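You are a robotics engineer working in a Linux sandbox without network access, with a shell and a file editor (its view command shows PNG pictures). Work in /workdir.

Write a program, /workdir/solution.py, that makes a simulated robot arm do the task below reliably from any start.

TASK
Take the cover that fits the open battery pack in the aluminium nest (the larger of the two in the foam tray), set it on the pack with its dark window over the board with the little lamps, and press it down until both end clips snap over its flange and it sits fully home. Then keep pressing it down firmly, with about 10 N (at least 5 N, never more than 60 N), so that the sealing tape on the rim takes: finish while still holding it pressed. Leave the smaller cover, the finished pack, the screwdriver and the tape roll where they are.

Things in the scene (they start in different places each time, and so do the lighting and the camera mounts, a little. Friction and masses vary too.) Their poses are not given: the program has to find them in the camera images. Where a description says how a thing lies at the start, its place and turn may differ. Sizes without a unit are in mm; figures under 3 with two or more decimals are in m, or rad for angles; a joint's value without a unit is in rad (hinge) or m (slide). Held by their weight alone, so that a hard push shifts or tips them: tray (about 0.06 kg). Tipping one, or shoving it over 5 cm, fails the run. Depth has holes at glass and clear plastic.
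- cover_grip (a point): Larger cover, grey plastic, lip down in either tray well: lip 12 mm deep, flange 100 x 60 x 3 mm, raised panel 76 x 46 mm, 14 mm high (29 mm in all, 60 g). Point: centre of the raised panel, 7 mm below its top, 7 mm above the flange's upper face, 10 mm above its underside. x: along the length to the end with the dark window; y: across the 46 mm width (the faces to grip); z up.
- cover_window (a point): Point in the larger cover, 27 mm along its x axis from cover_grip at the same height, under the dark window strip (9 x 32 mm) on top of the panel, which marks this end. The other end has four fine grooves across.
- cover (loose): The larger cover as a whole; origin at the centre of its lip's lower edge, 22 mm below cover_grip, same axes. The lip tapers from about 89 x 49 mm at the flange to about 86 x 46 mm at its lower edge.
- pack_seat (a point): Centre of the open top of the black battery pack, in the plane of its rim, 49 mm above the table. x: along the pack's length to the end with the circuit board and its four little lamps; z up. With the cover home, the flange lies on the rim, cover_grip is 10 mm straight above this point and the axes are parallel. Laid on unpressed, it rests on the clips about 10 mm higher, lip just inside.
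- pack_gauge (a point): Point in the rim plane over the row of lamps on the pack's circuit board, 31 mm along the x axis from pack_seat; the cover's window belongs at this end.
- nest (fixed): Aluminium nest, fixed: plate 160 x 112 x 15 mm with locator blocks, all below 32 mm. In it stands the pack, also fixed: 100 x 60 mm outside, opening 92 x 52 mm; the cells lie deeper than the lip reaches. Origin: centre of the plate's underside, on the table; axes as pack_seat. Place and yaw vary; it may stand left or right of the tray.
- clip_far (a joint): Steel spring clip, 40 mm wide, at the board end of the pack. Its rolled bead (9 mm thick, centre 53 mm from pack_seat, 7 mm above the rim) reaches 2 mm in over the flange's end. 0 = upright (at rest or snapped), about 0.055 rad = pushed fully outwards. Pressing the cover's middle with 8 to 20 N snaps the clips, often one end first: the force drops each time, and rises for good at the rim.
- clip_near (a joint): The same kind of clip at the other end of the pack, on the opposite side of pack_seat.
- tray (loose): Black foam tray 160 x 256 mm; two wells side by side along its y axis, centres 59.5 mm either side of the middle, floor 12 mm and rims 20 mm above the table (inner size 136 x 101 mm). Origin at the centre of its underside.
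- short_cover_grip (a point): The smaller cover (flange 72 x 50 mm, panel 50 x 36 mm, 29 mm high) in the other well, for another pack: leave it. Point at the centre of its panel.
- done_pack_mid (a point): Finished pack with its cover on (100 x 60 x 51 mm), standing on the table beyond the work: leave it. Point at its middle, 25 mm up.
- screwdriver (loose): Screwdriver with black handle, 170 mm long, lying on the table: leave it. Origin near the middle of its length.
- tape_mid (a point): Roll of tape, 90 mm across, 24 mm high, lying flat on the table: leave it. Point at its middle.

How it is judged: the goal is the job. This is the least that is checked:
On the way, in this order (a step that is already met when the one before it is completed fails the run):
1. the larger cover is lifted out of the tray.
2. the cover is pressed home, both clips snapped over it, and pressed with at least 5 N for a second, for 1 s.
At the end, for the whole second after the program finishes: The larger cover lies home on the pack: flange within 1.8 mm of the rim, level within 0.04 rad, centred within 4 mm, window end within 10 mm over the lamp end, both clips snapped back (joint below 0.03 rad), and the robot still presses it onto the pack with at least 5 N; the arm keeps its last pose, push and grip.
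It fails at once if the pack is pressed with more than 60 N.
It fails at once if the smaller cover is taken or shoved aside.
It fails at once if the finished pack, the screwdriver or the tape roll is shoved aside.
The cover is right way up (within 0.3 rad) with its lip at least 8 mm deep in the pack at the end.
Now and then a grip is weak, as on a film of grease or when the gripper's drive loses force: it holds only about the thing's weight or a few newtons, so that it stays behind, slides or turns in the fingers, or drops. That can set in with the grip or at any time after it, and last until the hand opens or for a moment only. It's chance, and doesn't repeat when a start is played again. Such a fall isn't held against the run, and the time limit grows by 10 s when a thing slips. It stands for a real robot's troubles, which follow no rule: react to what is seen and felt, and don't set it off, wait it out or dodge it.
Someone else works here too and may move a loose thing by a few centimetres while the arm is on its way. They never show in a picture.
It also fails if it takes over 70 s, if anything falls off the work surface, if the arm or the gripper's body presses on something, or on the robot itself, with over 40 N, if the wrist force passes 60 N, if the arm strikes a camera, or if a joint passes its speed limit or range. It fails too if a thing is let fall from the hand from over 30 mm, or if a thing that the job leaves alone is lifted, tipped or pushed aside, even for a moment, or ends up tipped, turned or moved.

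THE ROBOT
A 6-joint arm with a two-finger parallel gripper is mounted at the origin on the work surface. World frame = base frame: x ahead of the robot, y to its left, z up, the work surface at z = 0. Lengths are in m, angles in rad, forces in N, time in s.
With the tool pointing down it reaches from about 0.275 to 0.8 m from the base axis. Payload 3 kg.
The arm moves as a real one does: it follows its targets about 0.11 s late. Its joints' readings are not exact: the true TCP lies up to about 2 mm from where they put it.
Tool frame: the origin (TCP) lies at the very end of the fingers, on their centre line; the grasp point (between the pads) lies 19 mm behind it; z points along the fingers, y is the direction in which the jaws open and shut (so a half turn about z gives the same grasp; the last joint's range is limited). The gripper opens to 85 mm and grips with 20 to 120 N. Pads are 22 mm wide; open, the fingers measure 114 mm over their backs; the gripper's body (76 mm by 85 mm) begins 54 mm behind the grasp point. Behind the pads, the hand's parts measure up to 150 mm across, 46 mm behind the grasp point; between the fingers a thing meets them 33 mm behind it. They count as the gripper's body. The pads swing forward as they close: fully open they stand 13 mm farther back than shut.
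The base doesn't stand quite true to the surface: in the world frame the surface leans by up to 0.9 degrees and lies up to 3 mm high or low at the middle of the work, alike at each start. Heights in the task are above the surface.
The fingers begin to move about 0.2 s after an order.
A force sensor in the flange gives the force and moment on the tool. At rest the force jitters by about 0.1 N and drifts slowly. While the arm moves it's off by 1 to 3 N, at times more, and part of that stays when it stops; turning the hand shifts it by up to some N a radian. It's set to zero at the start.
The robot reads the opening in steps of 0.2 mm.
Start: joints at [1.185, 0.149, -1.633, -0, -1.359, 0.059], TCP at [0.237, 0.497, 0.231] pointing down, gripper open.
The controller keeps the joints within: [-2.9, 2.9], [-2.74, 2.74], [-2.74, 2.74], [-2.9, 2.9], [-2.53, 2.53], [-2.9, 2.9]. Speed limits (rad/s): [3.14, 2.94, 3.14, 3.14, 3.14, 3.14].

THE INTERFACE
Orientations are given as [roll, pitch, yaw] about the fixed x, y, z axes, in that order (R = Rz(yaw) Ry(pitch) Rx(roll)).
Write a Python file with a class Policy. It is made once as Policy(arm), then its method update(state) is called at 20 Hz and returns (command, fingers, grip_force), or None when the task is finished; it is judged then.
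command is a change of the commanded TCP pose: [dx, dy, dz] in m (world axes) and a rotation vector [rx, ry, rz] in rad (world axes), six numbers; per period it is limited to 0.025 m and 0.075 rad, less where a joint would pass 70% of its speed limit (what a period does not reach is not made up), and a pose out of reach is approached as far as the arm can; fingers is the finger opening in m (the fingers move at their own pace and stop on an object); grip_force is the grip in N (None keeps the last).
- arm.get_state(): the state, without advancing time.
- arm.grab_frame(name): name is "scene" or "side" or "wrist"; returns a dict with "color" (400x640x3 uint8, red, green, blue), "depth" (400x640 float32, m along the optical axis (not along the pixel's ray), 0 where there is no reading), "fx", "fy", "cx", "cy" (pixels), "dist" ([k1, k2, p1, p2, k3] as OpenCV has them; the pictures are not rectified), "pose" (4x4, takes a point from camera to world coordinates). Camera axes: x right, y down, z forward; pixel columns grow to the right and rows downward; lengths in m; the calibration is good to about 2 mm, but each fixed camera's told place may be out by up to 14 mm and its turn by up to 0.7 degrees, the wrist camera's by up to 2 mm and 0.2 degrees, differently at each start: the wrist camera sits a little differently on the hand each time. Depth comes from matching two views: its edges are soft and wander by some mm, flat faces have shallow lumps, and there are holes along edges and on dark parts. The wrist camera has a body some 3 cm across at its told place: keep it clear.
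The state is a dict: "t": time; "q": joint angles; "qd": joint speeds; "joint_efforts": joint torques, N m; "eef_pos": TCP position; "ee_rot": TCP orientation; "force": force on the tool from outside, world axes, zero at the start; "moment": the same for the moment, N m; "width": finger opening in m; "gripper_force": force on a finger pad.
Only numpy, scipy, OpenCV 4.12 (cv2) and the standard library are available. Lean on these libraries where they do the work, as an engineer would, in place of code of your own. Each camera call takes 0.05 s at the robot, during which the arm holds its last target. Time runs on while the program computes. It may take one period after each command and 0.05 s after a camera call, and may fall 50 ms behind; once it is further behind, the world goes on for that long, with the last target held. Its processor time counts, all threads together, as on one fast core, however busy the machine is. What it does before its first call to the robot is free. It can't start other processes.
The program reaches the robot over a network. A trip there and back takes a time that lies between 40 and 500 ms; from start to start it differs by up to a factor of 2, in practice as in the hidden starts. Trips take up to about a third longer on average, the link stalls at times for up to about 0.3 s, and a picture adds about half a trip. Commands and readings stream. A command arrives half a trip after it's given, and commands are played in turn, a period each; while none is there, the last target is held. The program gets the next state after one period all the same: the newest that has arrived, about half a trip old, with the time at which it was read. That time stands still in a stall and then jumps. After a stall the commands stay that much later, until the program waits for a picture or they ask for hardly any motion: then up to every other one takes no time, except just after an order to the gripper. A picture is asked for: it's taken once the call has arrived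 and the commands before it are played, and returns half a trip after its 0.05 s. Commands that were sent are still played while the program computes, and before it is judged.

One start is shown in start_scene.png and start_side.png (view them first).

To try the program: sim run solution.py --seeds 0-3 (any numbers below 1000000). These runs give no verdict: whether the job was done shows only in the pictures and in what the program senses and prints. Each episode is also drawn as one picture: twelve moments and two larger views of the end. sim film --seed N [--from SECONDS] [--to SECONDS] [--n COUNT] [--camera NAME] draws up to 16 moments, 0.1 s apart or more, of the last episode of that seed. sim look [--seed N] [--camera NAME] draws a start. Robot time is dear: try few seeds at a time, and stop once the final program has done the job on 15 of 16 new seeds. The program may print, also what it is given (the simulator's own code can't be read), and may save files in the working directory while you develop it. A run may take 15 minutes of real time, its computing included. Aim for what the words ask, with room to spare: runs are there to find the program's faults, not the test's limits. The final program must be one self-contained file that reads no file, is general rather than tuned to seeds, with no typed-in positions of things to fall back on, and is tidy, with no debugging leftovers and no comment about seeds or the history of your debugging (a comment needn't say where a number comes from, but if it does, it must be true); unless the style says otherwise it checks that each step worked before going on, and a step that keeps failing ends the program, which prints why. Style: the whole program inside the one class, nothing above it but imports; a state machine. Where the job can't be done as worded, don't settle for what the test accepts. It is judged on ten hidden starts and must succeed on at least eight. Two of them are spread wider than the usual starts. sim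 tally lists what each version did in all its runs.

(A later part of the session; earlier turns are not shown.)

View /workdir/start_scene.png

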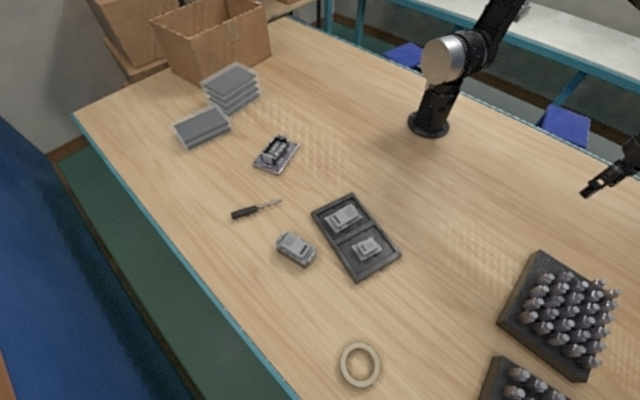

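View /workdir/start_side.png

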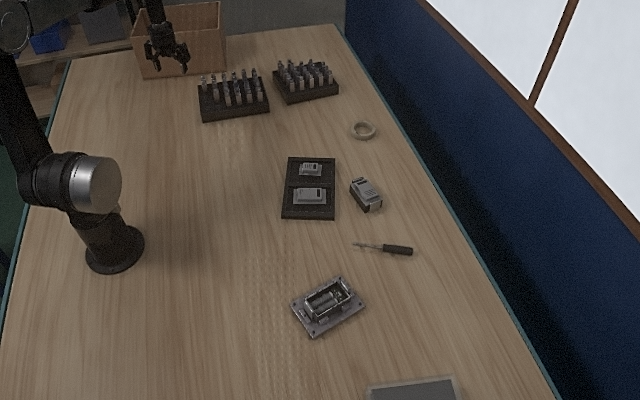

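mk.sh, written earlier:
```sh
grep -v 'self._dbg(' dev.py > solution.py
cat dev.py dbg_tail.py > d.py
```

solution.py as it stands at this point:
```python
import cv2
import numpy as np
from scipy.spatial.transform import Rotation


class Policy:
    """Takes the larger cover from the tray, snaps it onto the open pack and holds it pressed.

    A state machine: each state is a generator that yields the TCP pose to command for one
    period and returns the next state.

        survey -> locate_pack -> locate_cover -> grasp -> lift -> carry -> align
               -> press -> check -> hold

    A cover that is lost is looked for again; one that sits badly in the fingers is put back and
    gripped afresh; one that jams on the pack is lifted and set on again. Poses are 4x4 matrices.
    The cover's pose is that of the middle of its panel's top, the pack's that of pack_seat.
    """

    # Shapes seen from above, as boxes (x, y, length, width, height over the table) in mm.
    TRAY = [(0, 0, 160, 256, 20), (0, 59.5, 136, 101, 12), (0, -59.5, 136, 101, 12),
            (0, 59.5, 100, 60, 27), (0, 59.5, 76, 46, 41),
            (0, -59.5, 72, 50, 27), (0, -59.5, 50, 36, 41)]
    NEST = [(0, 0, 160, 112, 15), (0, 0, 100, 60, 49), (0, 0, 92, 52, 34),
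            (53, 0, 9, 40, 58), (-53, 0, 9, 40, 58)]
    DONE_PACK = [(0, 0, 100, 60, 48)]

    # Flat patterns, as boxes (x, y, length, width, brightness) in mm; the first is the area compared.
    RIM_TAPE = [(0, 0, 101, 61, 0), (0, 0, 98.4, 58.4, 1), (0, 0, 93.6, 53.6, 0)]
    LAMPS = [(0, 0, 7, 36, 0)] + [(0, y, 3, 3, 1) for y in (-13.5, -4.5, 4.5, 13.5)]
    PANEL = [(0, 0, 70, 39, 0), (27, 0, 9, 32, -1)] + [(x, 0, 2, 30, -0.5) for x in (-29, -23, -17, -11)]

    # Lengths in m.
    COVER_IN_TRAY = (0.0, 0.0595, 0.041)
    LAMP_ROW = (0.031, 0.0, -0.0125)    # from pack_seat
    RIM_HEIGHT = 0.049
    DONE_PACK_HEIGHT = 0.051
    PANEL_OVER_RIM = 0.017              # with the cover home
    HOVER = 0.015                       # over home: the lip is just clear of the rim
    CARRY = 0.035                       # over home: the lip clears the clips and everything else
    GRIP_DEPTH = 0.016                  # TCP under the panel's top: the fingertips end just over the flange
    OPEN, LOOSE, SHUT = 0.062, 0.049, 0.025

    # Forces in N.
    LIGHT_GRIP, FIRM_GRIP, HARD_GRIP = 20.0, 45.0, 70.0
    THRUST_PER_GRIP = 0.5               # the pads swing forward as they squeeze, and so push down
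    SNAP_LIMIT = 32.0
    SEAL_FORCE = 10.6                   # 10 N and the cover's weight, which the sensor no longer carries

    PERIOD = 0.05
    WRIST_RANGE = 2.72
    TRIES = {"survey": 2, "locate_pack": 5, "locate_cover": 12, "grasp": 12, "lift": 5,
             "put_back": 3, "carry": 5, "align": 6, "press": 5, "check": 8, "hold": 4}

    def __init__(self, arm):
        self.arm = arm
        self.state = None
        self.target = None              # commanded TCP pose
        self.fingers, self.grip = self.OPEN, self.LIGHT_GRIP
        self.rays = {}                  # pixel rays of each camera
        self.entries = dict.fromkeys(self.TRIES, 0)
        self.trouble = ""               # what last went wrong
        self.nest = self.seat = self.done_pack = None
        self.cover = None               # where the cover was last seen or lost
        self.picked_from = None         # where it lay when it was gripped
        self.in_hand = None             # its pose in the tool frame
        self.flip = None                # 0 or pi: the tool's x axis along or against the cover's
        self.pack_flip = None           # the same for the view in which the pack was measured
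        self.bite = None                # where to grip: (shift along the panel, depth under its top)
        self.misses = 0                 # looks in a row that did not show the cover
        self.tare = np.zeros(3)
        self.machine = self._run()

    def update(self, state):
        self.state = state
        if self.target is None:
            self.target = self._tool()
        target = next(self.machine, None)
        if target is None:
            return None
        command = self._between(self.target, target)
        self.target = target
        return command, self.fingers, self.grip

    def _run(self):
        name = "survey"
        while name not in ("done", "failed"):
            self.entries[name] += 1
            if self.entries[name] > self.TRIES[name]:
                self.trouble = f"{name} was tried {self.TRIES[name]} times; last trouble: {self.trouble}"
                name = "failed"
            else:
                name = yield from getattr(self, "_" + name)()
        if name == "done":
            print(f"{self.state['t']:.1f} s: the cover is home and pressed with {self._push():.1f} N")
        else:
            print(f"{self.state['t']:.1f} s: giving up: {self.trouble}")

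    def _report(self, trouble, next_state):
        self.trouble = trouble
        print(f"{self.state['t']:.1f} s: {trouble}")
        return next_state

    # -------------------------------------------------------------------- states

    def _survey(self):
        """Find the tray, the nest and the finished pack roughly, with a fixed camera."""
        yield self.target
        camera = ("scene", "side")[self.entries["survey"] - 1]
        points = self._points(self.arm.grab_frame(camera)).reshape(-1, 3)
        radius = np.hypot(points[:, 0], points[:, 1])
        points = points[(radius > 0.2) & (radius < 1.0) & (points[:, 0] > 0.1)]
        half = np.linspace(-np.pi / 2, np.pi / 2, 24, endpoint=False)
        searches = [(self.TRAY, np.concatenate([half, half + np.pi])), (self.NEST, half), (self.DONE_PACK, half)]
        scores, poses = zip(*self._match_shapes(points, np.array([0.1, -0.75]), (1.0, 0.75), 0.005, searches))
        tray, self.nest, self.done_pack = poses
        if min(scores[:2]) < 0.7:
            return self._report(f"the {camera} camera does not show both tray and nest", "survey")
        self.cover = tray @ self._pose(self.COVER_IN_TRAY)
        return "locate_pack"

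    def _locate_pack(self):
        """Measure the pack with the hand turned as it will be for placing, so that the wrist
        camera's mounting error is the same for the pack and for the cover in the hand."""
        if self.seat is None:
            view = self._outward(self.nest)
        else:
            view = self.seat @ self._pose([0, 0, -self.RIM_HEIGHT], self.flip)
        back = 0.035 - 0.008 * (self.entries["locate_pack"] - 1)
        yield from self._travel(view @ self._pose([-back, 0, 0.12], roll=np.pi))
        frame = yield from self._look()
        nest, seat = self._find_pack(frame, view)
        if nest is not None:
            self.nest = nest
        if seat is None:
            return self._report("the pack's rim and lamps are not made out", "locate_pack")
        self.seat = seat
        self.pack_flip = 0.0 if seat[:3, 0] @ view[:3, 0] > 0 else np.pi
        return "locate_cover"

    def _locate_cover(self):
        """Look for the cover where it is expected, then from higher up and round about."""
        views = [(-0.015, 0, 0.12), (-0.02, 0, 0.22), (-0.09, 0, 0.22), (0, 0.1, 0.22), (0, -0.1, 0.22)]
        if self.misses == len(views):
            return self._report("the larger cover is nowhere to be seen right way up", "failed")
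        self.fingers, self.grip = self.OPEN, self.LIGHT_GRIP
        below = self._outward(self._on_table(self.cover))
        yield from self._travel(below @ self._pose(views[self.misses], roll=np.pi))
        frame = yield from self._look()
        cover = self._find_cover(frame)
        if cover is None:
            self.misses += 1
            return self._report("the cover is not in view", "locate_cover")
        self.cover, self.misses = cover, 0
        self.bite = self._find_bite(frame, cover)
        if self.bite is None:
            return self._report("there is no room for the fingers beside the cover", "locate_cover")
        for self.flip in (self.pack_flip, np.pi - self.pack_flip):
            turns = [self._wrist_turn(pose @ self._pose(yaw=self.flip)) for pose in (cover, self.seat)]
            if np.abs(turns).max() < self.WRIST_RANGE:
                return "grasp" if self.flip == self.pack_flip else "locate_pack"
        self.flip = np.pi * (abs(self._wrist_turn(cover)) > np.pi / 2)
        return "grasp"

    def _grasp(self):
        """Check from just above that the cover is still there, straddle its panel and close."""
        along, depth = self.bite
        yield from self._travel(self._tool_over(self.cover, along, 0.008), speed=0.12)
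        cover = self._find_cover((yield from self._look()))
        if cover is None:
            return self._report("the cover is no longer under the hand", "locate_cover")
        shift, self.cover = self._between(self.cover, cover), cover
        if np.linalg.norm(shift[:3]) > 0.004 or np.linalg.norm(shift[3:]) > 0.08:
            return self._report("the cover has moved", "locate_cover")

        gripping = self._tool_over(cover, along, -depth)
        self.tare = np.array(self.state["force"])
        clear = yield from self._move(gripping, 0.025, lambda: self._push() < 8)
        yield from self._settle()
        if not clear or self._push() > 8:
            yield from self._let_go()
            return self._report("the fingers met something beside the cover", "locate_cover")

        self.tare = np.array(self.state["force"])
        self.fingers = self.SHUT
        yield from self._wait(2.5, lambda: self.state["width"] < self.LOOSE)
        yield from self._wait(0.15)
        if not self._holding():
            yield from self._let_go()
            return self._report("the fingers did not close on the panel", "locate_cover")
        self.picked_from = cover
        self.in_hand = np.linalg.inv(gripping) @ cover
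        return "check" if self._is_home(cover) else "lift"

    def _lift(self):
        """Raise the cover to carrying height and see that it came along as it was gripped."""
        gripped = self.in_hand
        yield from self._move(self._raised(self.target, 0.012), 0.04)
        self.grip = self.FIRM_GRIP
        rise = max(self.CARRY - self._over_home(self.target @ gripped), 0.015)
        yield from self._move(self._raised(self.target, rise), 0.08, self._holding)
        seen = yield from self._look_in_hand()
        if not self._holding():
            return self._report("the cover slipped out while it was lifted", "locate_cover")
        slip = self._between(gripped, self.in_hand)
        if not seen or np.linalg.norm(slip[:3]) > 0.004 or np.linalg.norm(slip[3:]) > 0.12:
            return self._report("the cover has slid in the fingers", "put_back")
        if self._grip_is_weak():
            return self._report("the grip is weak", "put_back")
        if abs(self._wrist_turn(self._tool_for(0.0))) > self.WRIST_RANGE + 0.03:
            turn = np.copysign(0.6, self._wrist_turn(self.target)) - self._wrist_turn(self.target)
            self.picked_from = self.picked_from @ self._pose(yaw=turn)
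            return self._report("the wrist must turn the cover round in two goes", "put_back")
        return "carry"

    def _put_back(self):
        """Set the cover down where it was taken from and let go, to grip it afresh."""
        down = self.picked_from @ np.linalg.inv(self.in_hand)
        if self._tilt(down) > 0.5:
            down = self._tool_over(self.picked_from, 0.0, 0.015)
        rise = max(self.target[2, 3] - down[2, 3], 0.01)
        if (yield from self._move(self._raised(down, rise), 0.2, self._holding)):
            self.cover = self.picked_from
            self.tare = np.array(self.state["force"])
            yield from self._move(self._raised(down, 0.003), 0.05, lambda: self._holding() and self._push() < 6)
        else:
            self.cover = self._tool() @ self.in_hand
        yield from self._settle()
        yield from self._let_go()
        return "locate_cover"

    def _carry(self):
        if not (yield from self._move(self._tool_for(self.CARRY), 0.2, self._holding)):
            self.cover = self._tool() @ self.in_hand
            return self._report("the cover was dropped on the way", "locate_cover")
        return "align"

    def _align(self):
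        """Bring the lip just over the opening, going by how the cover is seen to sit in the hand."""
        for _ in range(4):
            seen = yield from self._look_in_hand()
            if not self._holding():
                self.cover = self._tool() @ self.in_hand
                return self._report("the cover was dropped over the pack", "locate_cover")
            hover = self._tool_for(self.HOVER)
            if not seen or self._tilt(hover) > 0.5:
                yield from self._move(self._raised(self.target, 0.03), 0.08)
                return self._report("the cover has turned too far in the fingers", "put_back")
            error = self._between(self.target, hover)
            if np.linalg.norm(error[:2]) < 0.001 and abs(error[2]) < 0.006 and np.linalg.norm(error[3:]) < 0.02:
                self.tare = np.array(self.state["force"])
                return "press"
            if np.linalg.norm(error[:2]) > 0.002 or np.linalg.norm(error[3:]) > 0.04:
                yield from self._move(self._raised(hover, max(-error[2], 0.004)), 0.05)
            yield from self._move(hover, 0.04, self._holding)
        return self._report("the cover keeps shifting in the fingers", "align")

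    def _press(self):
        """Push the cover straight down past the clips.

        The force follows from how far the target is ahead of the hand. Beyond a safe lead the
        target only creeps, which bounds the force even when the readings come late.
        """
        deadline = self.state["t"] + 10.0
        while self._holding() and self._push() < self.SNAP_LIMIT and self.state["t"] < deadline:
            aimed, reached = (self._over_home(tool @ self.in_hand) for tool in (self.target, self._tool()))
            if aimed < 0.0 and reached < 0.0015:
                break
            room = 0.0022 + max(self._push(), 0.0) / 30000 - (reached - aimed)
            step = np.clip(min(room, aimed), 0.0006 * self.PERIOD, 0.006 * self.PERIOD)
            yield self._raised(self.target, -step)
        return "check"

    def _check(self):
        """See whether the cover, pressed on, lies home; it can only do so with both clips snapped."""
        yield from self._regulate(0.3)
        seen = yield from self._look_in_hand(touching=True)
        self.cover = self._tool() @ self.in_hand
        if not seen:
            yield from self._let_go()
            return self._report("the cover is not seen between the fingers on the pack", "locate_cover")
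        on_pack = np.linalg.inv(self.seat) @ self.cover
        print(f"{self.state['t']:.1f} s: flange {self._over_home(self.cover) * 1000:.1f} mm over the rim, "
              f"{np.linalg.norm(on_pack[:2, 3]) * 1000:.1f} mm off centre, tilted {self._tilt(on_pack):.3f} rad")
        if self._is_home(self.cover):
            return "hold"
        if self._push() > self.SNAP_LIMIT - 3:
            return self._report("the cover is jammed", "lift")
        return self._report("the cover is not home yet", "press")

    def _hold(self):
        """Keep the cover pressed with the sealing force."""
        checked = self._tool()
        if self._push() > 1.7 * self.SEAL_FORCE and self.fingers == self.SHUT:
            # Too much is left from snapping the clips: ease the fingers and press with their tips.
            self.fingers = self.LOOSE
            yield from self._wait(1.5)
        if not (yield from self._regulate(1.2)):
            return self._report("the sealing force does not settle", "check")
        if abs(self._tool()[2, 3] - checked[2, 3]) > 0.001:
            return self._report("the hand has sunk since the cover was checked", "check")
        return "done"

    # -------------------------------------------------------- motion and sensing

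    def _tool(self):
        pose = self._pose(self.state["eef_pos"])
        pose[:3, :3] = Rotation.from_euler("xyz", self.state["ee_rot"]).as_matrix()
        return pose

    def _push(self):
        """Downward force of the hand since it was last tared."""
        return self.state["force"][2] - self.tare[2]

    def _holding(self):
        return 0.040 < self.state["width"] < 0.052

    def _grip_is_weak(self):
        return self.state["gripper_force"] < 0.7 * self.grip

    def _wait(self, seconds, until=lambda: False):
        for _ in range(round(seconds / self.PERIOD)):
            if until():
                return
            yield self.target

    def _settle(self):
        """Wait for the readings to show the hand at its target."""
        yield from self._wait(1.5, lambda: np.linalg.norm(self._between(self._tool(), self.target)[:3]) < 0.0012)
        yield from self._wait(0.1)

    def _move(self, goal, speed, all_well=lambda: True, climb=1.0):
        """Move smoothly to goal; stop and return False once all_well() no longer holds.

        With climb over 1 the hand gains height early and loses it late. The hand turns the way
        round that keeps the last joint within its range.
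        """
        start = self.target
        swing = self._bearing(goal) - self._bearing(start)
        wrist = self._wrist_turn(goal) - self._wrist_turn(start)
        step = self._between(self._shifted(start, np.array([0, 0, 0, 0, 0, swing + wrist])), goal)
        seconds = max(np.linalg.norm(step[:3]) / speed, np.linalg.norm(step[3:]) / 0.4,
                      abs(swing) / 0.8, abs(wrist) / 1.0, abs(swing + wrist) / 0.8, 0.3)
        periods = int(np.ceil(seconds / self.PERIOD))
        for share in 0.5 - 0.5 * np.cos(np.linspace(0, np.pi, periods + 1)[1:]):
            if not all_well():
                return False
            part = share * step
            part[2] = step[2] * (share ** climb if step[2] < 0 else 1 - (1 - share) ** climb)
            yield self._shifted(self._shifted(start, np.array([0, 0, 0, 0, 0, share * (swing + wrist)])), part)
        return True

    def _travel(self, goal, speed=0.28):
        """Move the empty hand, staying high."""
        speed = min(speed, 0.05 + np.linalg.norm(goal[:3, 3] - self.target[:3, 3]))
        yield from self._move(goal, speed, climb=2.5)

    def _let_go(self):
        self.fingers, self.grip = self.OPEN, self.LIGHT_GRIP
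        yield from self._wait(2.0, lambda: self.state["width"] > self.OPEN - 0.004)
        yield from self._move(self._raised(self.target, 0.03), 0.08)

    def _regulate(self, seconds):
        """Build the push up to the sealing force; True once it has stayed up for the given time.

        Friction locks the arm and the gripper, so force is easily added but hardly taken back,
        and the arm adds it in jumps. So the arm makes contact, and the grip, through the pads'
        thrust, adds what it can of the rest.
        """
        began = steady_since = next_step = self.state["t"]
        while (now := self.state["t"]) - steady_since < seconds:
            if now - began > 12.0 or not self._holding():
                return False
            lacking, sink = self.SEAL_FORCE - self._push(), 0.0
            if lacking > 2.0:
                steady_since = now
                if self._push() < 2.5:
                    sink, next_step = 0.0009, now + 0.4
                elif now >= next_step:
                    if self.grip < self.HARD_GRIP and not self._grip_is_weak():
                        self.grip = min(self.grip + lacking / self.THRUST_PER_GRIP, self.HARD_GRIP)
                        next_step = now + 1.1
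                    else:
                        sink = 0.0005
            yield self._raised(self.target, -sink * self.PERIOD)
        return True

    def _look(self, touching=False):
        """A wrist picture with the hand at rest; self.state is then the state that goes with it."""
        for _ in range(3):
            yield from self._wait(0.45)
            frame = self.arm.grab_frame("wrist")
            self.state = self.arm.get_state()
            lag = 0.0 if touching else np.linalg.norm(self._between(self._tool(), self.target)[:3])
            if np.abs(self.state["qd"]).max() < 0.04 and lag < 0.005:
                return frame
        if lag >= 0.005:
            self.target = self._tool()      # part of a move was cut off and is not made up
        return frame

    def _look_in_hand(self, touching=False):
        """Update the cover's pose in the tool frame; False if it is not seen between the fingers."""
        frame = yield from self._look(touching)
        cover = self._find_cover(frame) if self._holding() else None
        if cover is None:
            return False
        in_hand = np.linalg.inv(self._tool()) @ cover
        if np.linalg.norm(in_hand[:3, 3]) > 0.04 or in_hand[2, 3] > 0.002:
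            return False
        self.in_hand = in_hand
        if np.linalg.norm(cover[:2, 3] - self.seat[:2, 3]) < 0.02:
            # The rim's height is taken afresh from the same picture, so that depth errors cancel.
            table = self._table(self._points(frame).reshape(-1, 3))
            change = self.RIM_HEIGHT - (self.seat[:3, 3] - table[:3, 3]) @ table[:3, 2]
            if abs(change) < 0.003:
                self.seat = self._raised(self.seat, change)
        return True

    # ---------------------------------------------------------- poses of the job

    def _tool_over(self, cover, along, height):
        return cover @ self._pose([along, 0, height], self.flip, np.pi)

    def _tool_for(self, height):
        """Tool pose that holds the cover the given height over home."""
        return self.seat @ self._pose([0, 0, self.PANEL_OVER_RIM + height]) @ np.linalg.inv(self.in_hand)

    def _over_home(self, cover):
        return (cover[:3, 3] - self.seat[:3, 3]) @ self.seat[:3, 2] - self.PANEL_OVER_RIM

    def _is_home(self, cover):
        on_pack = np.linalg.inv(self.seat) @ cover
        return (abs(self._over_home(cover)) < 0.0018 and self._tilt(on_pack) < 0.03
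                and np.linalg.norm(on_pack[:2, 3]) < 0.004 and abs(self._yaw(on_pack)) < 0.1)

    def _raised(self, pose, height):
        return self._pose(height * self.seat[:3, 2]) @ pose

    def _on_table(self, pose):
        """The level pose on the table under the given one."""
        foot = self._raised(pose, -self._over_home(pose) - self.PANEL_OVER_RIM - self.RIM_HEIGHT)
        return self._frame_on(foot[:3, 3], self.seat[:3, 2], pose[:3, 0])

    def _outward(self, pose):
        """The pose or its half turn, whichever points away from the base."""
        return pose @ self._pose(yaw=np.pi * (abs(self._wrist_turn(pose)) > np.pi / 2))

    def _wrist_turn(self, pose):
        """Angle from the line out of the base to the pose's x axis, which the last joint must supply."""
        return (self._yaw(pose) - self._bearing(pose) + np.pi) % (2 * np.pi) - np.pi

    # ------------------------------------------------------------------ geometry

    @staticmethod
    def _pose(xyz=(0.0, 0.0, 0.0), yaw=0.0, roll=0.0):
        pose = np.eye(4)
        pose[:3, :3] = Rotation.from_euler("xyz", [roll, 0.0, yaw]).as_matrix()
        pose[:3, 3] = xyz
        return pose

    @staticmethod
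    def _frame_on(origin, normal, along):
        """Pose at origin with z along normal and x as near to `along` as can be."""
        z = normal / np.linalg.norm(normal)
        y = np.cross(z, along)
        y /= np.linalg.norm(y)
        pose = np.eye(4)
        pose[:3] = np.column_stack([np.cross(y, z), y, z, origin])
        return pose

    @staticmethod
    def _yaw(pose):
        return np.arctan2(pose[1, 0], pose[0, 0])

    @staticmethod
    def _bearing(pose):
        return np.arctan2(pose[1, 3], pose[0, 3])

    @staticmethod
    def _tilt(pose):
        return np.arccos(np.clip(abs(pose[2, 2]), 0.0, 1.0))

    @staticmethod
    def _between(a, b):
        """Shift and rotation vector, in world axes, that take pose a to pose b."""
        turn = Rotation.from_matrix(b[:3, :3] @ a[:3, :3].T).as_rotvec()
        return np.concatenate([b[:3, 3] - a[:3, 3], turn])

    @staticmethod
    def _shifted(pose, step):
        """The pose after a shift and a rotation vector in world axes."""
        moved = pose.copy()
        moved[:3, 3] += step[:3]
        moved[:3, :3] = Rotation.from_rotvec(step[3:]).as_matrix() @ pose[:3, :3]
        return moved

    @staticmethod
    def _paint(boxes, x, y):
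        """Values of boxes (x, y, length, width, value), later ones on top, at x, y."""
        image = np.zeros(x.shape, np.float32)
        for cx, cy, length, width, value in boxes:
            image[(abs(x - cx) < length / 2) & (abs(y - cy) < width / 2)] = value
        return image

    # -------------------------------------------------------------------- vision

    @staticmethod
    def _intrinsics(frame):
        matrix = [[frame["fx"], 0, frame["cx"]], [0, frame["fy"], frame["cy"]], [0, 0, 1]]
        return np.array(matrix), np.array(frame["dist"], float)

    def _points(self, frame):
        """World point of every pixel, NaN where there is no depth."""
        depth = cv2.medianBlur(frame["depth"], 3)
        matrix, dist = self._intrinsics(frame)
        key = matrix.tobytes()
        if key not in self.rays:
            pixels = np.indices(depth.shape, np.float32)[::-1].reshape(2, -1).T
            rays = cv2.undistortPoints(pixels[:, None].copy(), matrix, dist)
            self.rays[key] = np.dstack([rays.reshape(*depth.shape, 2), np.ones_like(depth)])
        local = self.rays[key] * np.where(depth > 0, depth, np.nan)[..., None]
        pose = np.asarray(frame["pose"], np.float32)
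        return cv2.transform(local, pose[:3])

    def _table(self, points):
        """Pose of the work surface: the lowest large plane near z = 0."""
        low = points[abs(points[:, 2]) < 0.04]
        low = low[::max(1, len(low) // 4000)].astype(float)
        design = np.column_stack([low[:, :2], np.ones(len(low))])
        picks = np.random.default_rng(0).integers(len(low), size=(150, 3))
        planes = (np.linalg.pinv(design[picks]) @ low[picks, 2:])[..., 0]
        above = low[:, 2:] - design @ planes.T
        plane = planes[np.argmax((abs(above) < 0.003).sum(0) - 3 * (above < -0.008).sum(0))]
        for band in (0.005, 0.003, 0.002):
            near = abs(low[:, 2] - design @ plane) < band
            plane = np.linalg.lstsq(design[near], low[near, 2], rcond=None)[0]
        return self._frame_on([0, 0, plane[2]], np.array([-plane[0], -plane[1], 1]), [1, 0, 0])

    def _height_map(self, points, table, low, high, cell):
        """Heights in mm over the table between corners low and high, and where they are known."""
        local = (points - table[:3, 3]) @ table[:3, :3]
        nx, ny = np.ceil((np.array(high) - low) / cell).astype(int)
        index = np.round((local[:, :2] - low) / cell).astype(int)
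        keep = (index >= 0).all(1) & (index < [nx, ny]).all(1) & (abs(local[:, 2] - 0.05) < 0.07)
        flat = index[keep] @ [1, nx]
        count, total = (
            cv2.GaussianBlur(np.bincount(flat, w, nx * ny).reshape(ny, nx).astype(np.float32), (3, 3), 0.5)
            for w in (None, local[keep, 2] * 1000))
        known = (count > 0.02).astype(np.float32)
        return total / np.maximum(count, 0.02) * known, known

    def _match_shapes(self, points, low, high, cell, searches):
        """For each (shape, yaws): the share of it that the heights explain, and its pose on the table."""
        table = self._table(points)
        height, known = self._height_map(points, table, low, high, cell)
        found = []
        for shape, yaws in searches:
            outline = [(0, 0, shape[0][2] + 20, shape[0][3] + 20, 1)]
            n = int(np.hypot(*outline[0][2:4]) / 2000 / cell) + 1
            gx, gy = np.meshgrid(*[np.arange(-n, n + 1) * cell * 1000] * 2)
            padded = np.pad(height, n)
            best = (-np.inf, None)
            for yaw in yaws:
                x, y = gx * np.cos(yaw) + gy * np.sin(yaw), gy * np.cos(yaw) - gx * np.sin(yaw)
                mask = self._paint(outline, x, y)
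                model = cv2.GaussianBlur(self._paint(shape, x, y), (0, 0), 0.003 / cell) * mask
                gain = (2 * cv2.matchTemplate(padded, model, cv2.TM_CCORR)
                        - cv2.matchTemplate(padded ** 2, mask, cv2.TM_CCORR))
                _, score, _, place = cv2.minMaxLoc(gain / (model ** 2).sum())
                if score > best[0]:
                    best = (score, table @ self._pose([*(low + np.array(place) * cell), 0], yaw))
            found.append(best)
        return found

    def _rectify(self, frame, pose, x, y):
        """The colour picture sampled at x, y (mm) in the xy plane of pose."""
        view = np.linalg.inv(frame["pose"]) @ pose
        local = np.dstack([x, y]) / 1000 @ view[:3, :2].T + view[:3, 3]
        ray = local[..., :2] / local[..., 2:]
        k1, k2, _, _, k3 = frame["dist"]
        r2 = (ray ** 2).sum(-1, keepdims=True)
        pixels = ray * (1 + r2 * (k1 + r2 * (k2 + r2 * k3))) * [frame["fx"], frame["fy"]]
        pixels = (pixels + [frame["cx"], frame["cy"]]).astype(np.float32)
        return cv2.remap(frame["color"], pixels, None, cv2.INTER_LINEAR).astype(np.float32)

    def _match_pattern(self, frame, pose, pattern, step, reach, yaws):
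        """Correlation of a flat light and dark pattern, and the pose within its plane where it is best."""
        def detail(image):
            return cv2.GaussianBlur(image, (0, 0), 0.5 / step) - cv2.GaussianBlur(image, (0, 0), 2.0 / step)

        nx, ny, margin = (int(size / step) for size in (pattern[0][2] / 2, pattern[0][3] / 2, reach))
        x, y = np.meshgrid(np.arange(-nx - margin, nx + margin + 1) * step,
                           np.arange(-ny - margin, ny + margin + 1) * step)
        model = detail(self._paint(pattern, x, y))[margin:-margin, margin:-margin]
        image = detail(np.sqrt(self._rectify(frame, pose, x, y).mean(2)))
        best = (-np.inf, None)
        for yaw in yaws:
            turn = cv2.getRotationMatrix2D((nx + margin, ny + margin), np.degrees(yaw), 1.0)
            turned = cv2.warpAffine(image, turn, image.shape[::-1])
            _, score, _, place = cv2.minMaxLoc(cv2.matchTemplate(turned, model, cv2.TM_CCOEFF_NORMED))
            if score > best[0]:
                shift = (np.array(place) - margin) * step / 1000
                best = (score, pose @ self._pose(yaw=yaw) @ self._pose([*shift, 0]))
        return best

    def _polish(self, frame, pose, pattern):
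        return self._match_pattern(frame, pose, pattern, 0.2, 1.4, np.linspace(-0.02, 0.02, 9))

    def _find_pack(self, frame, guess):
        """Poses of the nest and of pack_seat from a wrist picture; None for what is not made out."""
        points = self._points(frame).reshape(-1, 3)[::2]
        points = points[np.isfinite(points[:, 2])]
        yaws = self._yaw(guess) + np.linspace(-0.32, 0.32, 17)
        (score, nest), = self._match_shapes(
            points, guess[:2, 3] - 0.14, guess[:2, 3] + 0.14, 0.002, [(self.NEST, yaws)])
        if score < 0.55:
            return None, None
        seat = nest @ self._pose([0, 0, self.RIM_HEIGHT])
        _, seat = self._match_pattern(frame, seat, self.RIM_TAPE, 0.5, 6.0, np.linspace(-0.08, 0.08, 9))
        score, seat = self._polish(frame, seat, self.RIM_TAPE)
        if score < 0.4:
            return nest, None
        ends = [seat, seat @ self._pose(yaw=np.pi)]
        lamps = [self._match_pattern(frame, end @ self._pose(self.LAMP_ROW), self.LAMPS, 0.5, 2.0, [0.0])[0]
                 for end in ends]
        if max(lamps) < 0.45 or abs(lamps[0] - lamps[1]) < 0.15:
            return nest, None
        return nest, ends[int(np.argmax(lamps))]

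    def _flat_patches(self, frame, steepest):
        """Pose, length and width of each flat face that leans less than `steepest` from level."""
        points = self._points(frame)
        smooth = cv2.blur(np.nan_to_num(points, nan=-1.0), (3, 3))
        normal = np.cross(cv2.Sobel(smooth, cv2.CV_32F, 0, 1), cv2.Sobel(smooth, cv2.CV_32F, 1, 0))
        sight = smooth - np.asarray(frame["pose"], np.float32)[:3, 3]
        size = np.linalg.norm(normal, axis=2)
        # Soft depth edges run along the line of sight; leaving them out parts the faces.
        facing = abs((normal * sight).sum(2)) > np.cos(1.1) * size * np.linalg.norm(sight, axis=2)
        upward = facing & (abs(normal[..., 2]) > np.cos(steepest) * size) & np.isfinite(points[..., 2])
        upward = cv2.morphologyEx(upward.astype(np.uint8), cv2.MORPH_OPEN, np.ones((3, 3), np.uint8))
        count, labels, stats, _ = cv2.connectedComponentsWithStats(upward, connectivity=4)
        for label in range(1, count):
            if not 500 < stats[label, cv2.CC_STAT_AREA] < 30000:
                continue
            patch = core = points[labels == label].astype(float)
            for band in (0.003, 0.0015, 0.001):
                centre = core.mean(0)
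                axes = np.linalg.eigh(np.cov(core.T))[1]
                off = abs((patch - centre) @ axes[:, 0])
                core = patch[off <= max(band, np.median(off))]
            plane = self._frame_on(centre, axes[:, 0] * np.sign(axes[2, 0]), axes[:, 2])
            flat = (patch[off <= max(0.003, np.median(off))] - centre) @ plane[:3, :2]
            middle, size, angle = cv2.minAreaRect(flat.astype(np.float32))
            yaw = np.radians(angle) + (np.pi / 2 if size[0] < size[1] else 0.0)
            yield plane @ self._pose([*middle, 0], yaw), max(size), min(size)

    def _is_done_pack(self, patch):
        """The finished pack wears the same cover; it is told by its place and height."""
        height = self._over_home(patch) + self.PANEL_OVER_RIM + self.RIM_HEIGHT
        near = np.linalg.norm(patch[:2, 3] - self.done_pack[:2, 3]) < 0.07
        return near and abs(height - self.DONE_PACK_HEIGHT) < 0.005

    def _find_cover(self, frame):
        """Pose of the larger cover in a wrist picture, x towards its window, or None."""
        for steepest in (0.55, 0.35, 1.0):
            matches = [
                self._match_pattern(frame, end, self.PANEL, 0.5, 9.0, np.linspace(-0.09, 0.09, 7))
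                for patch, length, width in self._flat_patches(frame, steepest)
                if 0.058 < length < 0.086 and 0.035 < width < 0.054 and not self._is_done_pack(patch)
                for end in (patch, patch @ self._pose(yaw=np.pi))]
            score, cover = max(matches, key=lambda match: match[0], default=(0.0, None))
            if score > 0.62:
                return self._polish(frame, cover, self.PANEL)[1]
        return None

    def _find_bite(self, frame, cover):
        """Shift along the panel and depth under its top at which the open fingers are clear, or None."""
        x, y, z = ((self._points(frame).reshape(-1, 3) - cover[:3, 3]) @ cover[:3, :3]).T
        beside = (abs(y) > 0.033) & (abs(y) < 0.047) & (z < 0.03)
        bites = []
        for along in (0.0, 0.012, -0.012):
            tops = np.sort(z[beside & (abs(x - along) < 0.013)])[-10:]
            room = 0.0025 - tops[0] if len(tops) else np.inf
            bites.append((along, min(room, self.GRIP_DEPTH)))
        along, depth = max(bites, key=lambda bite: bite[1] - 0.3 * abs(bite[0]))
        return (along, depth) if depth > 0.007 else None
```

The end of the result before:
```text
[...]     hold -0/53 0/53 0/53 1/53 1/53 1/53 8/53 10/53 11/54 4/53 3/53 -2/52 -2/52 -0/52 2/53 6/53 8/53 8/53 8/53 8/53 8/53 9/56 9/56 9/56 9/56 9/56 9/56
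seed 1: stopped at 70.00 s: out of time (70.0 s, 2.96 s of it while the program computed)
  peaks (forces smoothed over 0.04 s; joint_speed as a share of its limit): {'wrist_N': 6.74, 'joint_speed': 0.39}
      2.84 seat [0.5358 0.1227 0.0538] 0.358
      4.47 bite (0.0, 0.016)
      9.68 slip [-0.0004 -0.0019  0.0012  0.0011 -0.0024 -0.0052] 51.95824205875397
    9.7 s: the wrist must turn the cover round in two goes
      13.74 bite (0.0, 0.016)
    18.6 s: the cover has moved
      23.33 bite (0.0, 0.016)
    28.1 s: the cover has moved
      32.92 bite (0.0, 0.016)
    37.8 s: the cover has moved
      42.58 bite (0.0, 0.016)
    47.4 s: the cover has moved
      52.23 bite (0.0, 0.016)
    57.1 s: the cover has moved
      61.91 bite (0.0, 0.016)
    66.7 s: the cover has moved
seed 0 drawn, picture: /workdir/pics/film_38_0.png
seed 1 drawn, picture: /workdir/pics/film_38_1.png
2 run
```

```bash
cd /workdir; python3 - <<'E'
s=open('dev.py').read()
def rep(a,b):
    global s
    assert s.count(a)==1,a
    s=s.replace(a,b)
rep("if np.linalg.norm(shift[:3]) > 0.004 or np.linalg.norm(shift[3:]) > 0.08:","if np.linalg.norm(shift[:3]) > 0.008 or np.linalg.norm(shift[3:]) > 0.1:")
rep("the cover has turned too far in the fingers","the cover no longer sits well in the fingers")
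rep('''            score, cover = max(matches, key=lambda match: match[0], default=(0.0, None))
''','''            matches = sorted(matches + [(0.0, None)] * 2, key=lambda match: -match[0])
            (score, cover), (runner_up, _) = matches[:2]
''')
rep("self._dbg('cover', steepest, round(score, 2))","self._dbg('cover', steepest, round(score, 2), round(runner_up, 2))")
rep("if score > 0.62:","if score > 0.55 and score - runner_up > 0.1:")
open('dev.py','w').write(s)
E
sh mk.sh
cat > over.py <<'E'

_pr=Policy._press
def _p(self):
    if self.entries['press']==1:
        if MODE=='over': self.in_hand[2,3]-=.004
        else:
            yield from self._move(self._shifted(self.target,np.array([0,.006,0,0,0,0])),.03); yield from self._wait(.5)
    return (yield from _pr(self))
Policy._press=_p
E
cat d.py rev.py > drev.py
f(){ grep -v -e relevel -e printed -e survey\ \\[ -e '^1 run' -e bite; }
for m in over:12 jam:20; do (cat d.py; echo "MODE='${m%:*}'"; cat over.py) > do_${m%:*}.py; sim run do_${m%:*}.py --seeds ${m#*:} | f ; done; sim run drev.py --seeds 1 | f
```

```text
seed 12: ran (31.44 s, 1.59 s of it while the program computed)
  peaks (forces smoothed over 0.04 s; joint_speed as a share of its limit): {'wrist_N': 42.88, 'joint_speed': 0.38}
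      2.94 seat [0.4036 0.2725 0.0516] -0.262
      11.41 slip [-0.0002 -0.0007  0.0009  0.0001 -0.0021 -0.0021] 52.33589172363281
    21.6 s: flange 0.2 mm over the rim, 0.6 mm off centre, tilted 0.001 rad
    27.7 s: the hand has sunk since the cover was checked
    28.8 s: flange 0.2 mm over the rim, 0.7 mm off centre, tilted 0.000 rad
    30.0 s: the cover is home and pressed with 9.2 N
    id 402_273 ['survey 0.0', 'locate_pack 0.0', 'locate_cover 2.9', 'grasp 5.9', 'lift 9.7', 'carry 11.4', 'align 14.4', 'press 16.6', 'check 20.5', 'hold 21.6', 'check 27.7', 'hold 28.8']
    hold 0/52 0/52 -1/52 -1/52 -1/52 3/53 8/53 6/53 2/53 3/53 -4/52 -3/52 15/54 34/56 42/57 42/57 42/57 0/0 -1/0 -0/0 -1/0 -1/0 -0/0 -1/0 3/2 4/2 8/4 8/4 8/4 8/4 8/4 8/4 10/5 9/5 9/5 10/5 9/5 9/5 9/5 9/5 10/5 9/5
seed 12 drawn, picture: /workdir/pics/film_39_12.png
seed 20: ran (41.15 s, 2.23 s of it while the program computed)
  peaks (forces smoothed over 0.04 s; joint_speed as a share of its limit): {'wrist_N': 32.87, 'joint_speed': 0.4}
      2.68 seat [0.4616 0.1632 0.0518] 0.016
      10.20 slip [-0.0005 -0.0005  0.0009 -0.     -0.0036 -0.0065] 52.33909785747528
    20.4 s: flange 11.3 mm over the rim, 7.5 mm off centre, tilted 0.008 rad
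    20.4 s: the cover is jammed
      21.90 slip [-0.0001 -0.      0.0001 -0.0047  0.0079 -0.0011] 52.38714873790741
    38.5 s: flange -0.1 mm over the rim, 0.3 mm off centre, tilted 0.001 rad
    39.7 s: the cover is home and pressed with 9.0 N
    id 460_163 ['survey 0.0', 'locate_pack 0.0', 'locate_cover 2.7', 'grasp 4.9', 'lift 8.6', 'carry 10.2', 'align 12.3', 'press 14.3', 'check 19.4', 'lift 20.4', 'carry 21.9', 'align 22.3', 'press 25.7', 'check 35.7', 'hold 38.5']
    hold -0/52 -0/52 0/52 0/52 0/52 1/52 0/52 2/53 12/54 17/54 19/54 21/55 22/55 23/55 26/55 28/55 30/56 32/56 33/56 34/56 0/52 0/52 1/52 1/52 3/53 6/53 8/53 10/53 11/54 10/53 11/54 12/54 10/53 8/53 7/53 6/53 6/53 4/53 3/53 3/53 3/53 3/53 3/53 2/53 3/53 3/53 2/53 2/53 2/53 2/53 2/53 2/53 -2/52 -4/52 -4/52 -3/52 -3/52 -1/52 2/53 9/53 9/53 9/53 9/53 9/53 9/53
seed 20 drawn, picture: /workdir/pics/film_40_20.png
seed 1: ran (48.15 s, 2.45 s of it while the program computed)
  peaks (forces smoothed over 0.04 s; joint_speed as a share of its limit): {'wrist_N': 8.66, 'joint_speed': 0.39}
      2.76 seat [0.5358 0.1227 0.0538] 0.358
      9.60 slip [-0.0004 -0.0019  0.0008  0.     -0.0021 -0.0015] 25.329376459121704
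    9.6 s: the grip is weak
      19.24 slip [-0.0001 -0.002   0.0011  0.0002 -0.0024 -0.    ] 51.984445452690125
    19.2 s: the wrist must turn the cover round in two goes
      32.17 slip [ 0.0005 -0.0018  0.0011  0.0029 -0.0028  0.0025] 51.99518144130707
    44.6 s: flange -0.8 mm over the rim, 0.6 mm off centre, tilted 0.002 rad
    46.7 s: the cover is home and pressed with 8.8 N
    id 536_122 ['survey 0.0', 'locate_pack 0.0', 'locate_cover 2.8', 'grasp 4.4', 'lift 8.0', 'put_back 9.6', 'locate_cover 12.4', 'grasp 13.7', 'lift 17.6', 'put_back 19.2', 'locate_cover 22.0', 'grasp 23.3', 'lift 30.5', 'carry 32.2', 'align 36.1', 'press 38.2', 'check 41.5', 'hold 44.6']
    hold 0/52 0/52 0/52 0/52 0/52 3/52 8/53 9/53 6/53 4/52 1/52 -3/52 -3/52 -4/52 -1/52 -1/52 -1/52 2/52 9/53 9/53 9/53 9/53 9/53 9/53 9/53 9/53 9/53
seed 1 drawn, picture: /workdir/pics/film_41_1.png
```

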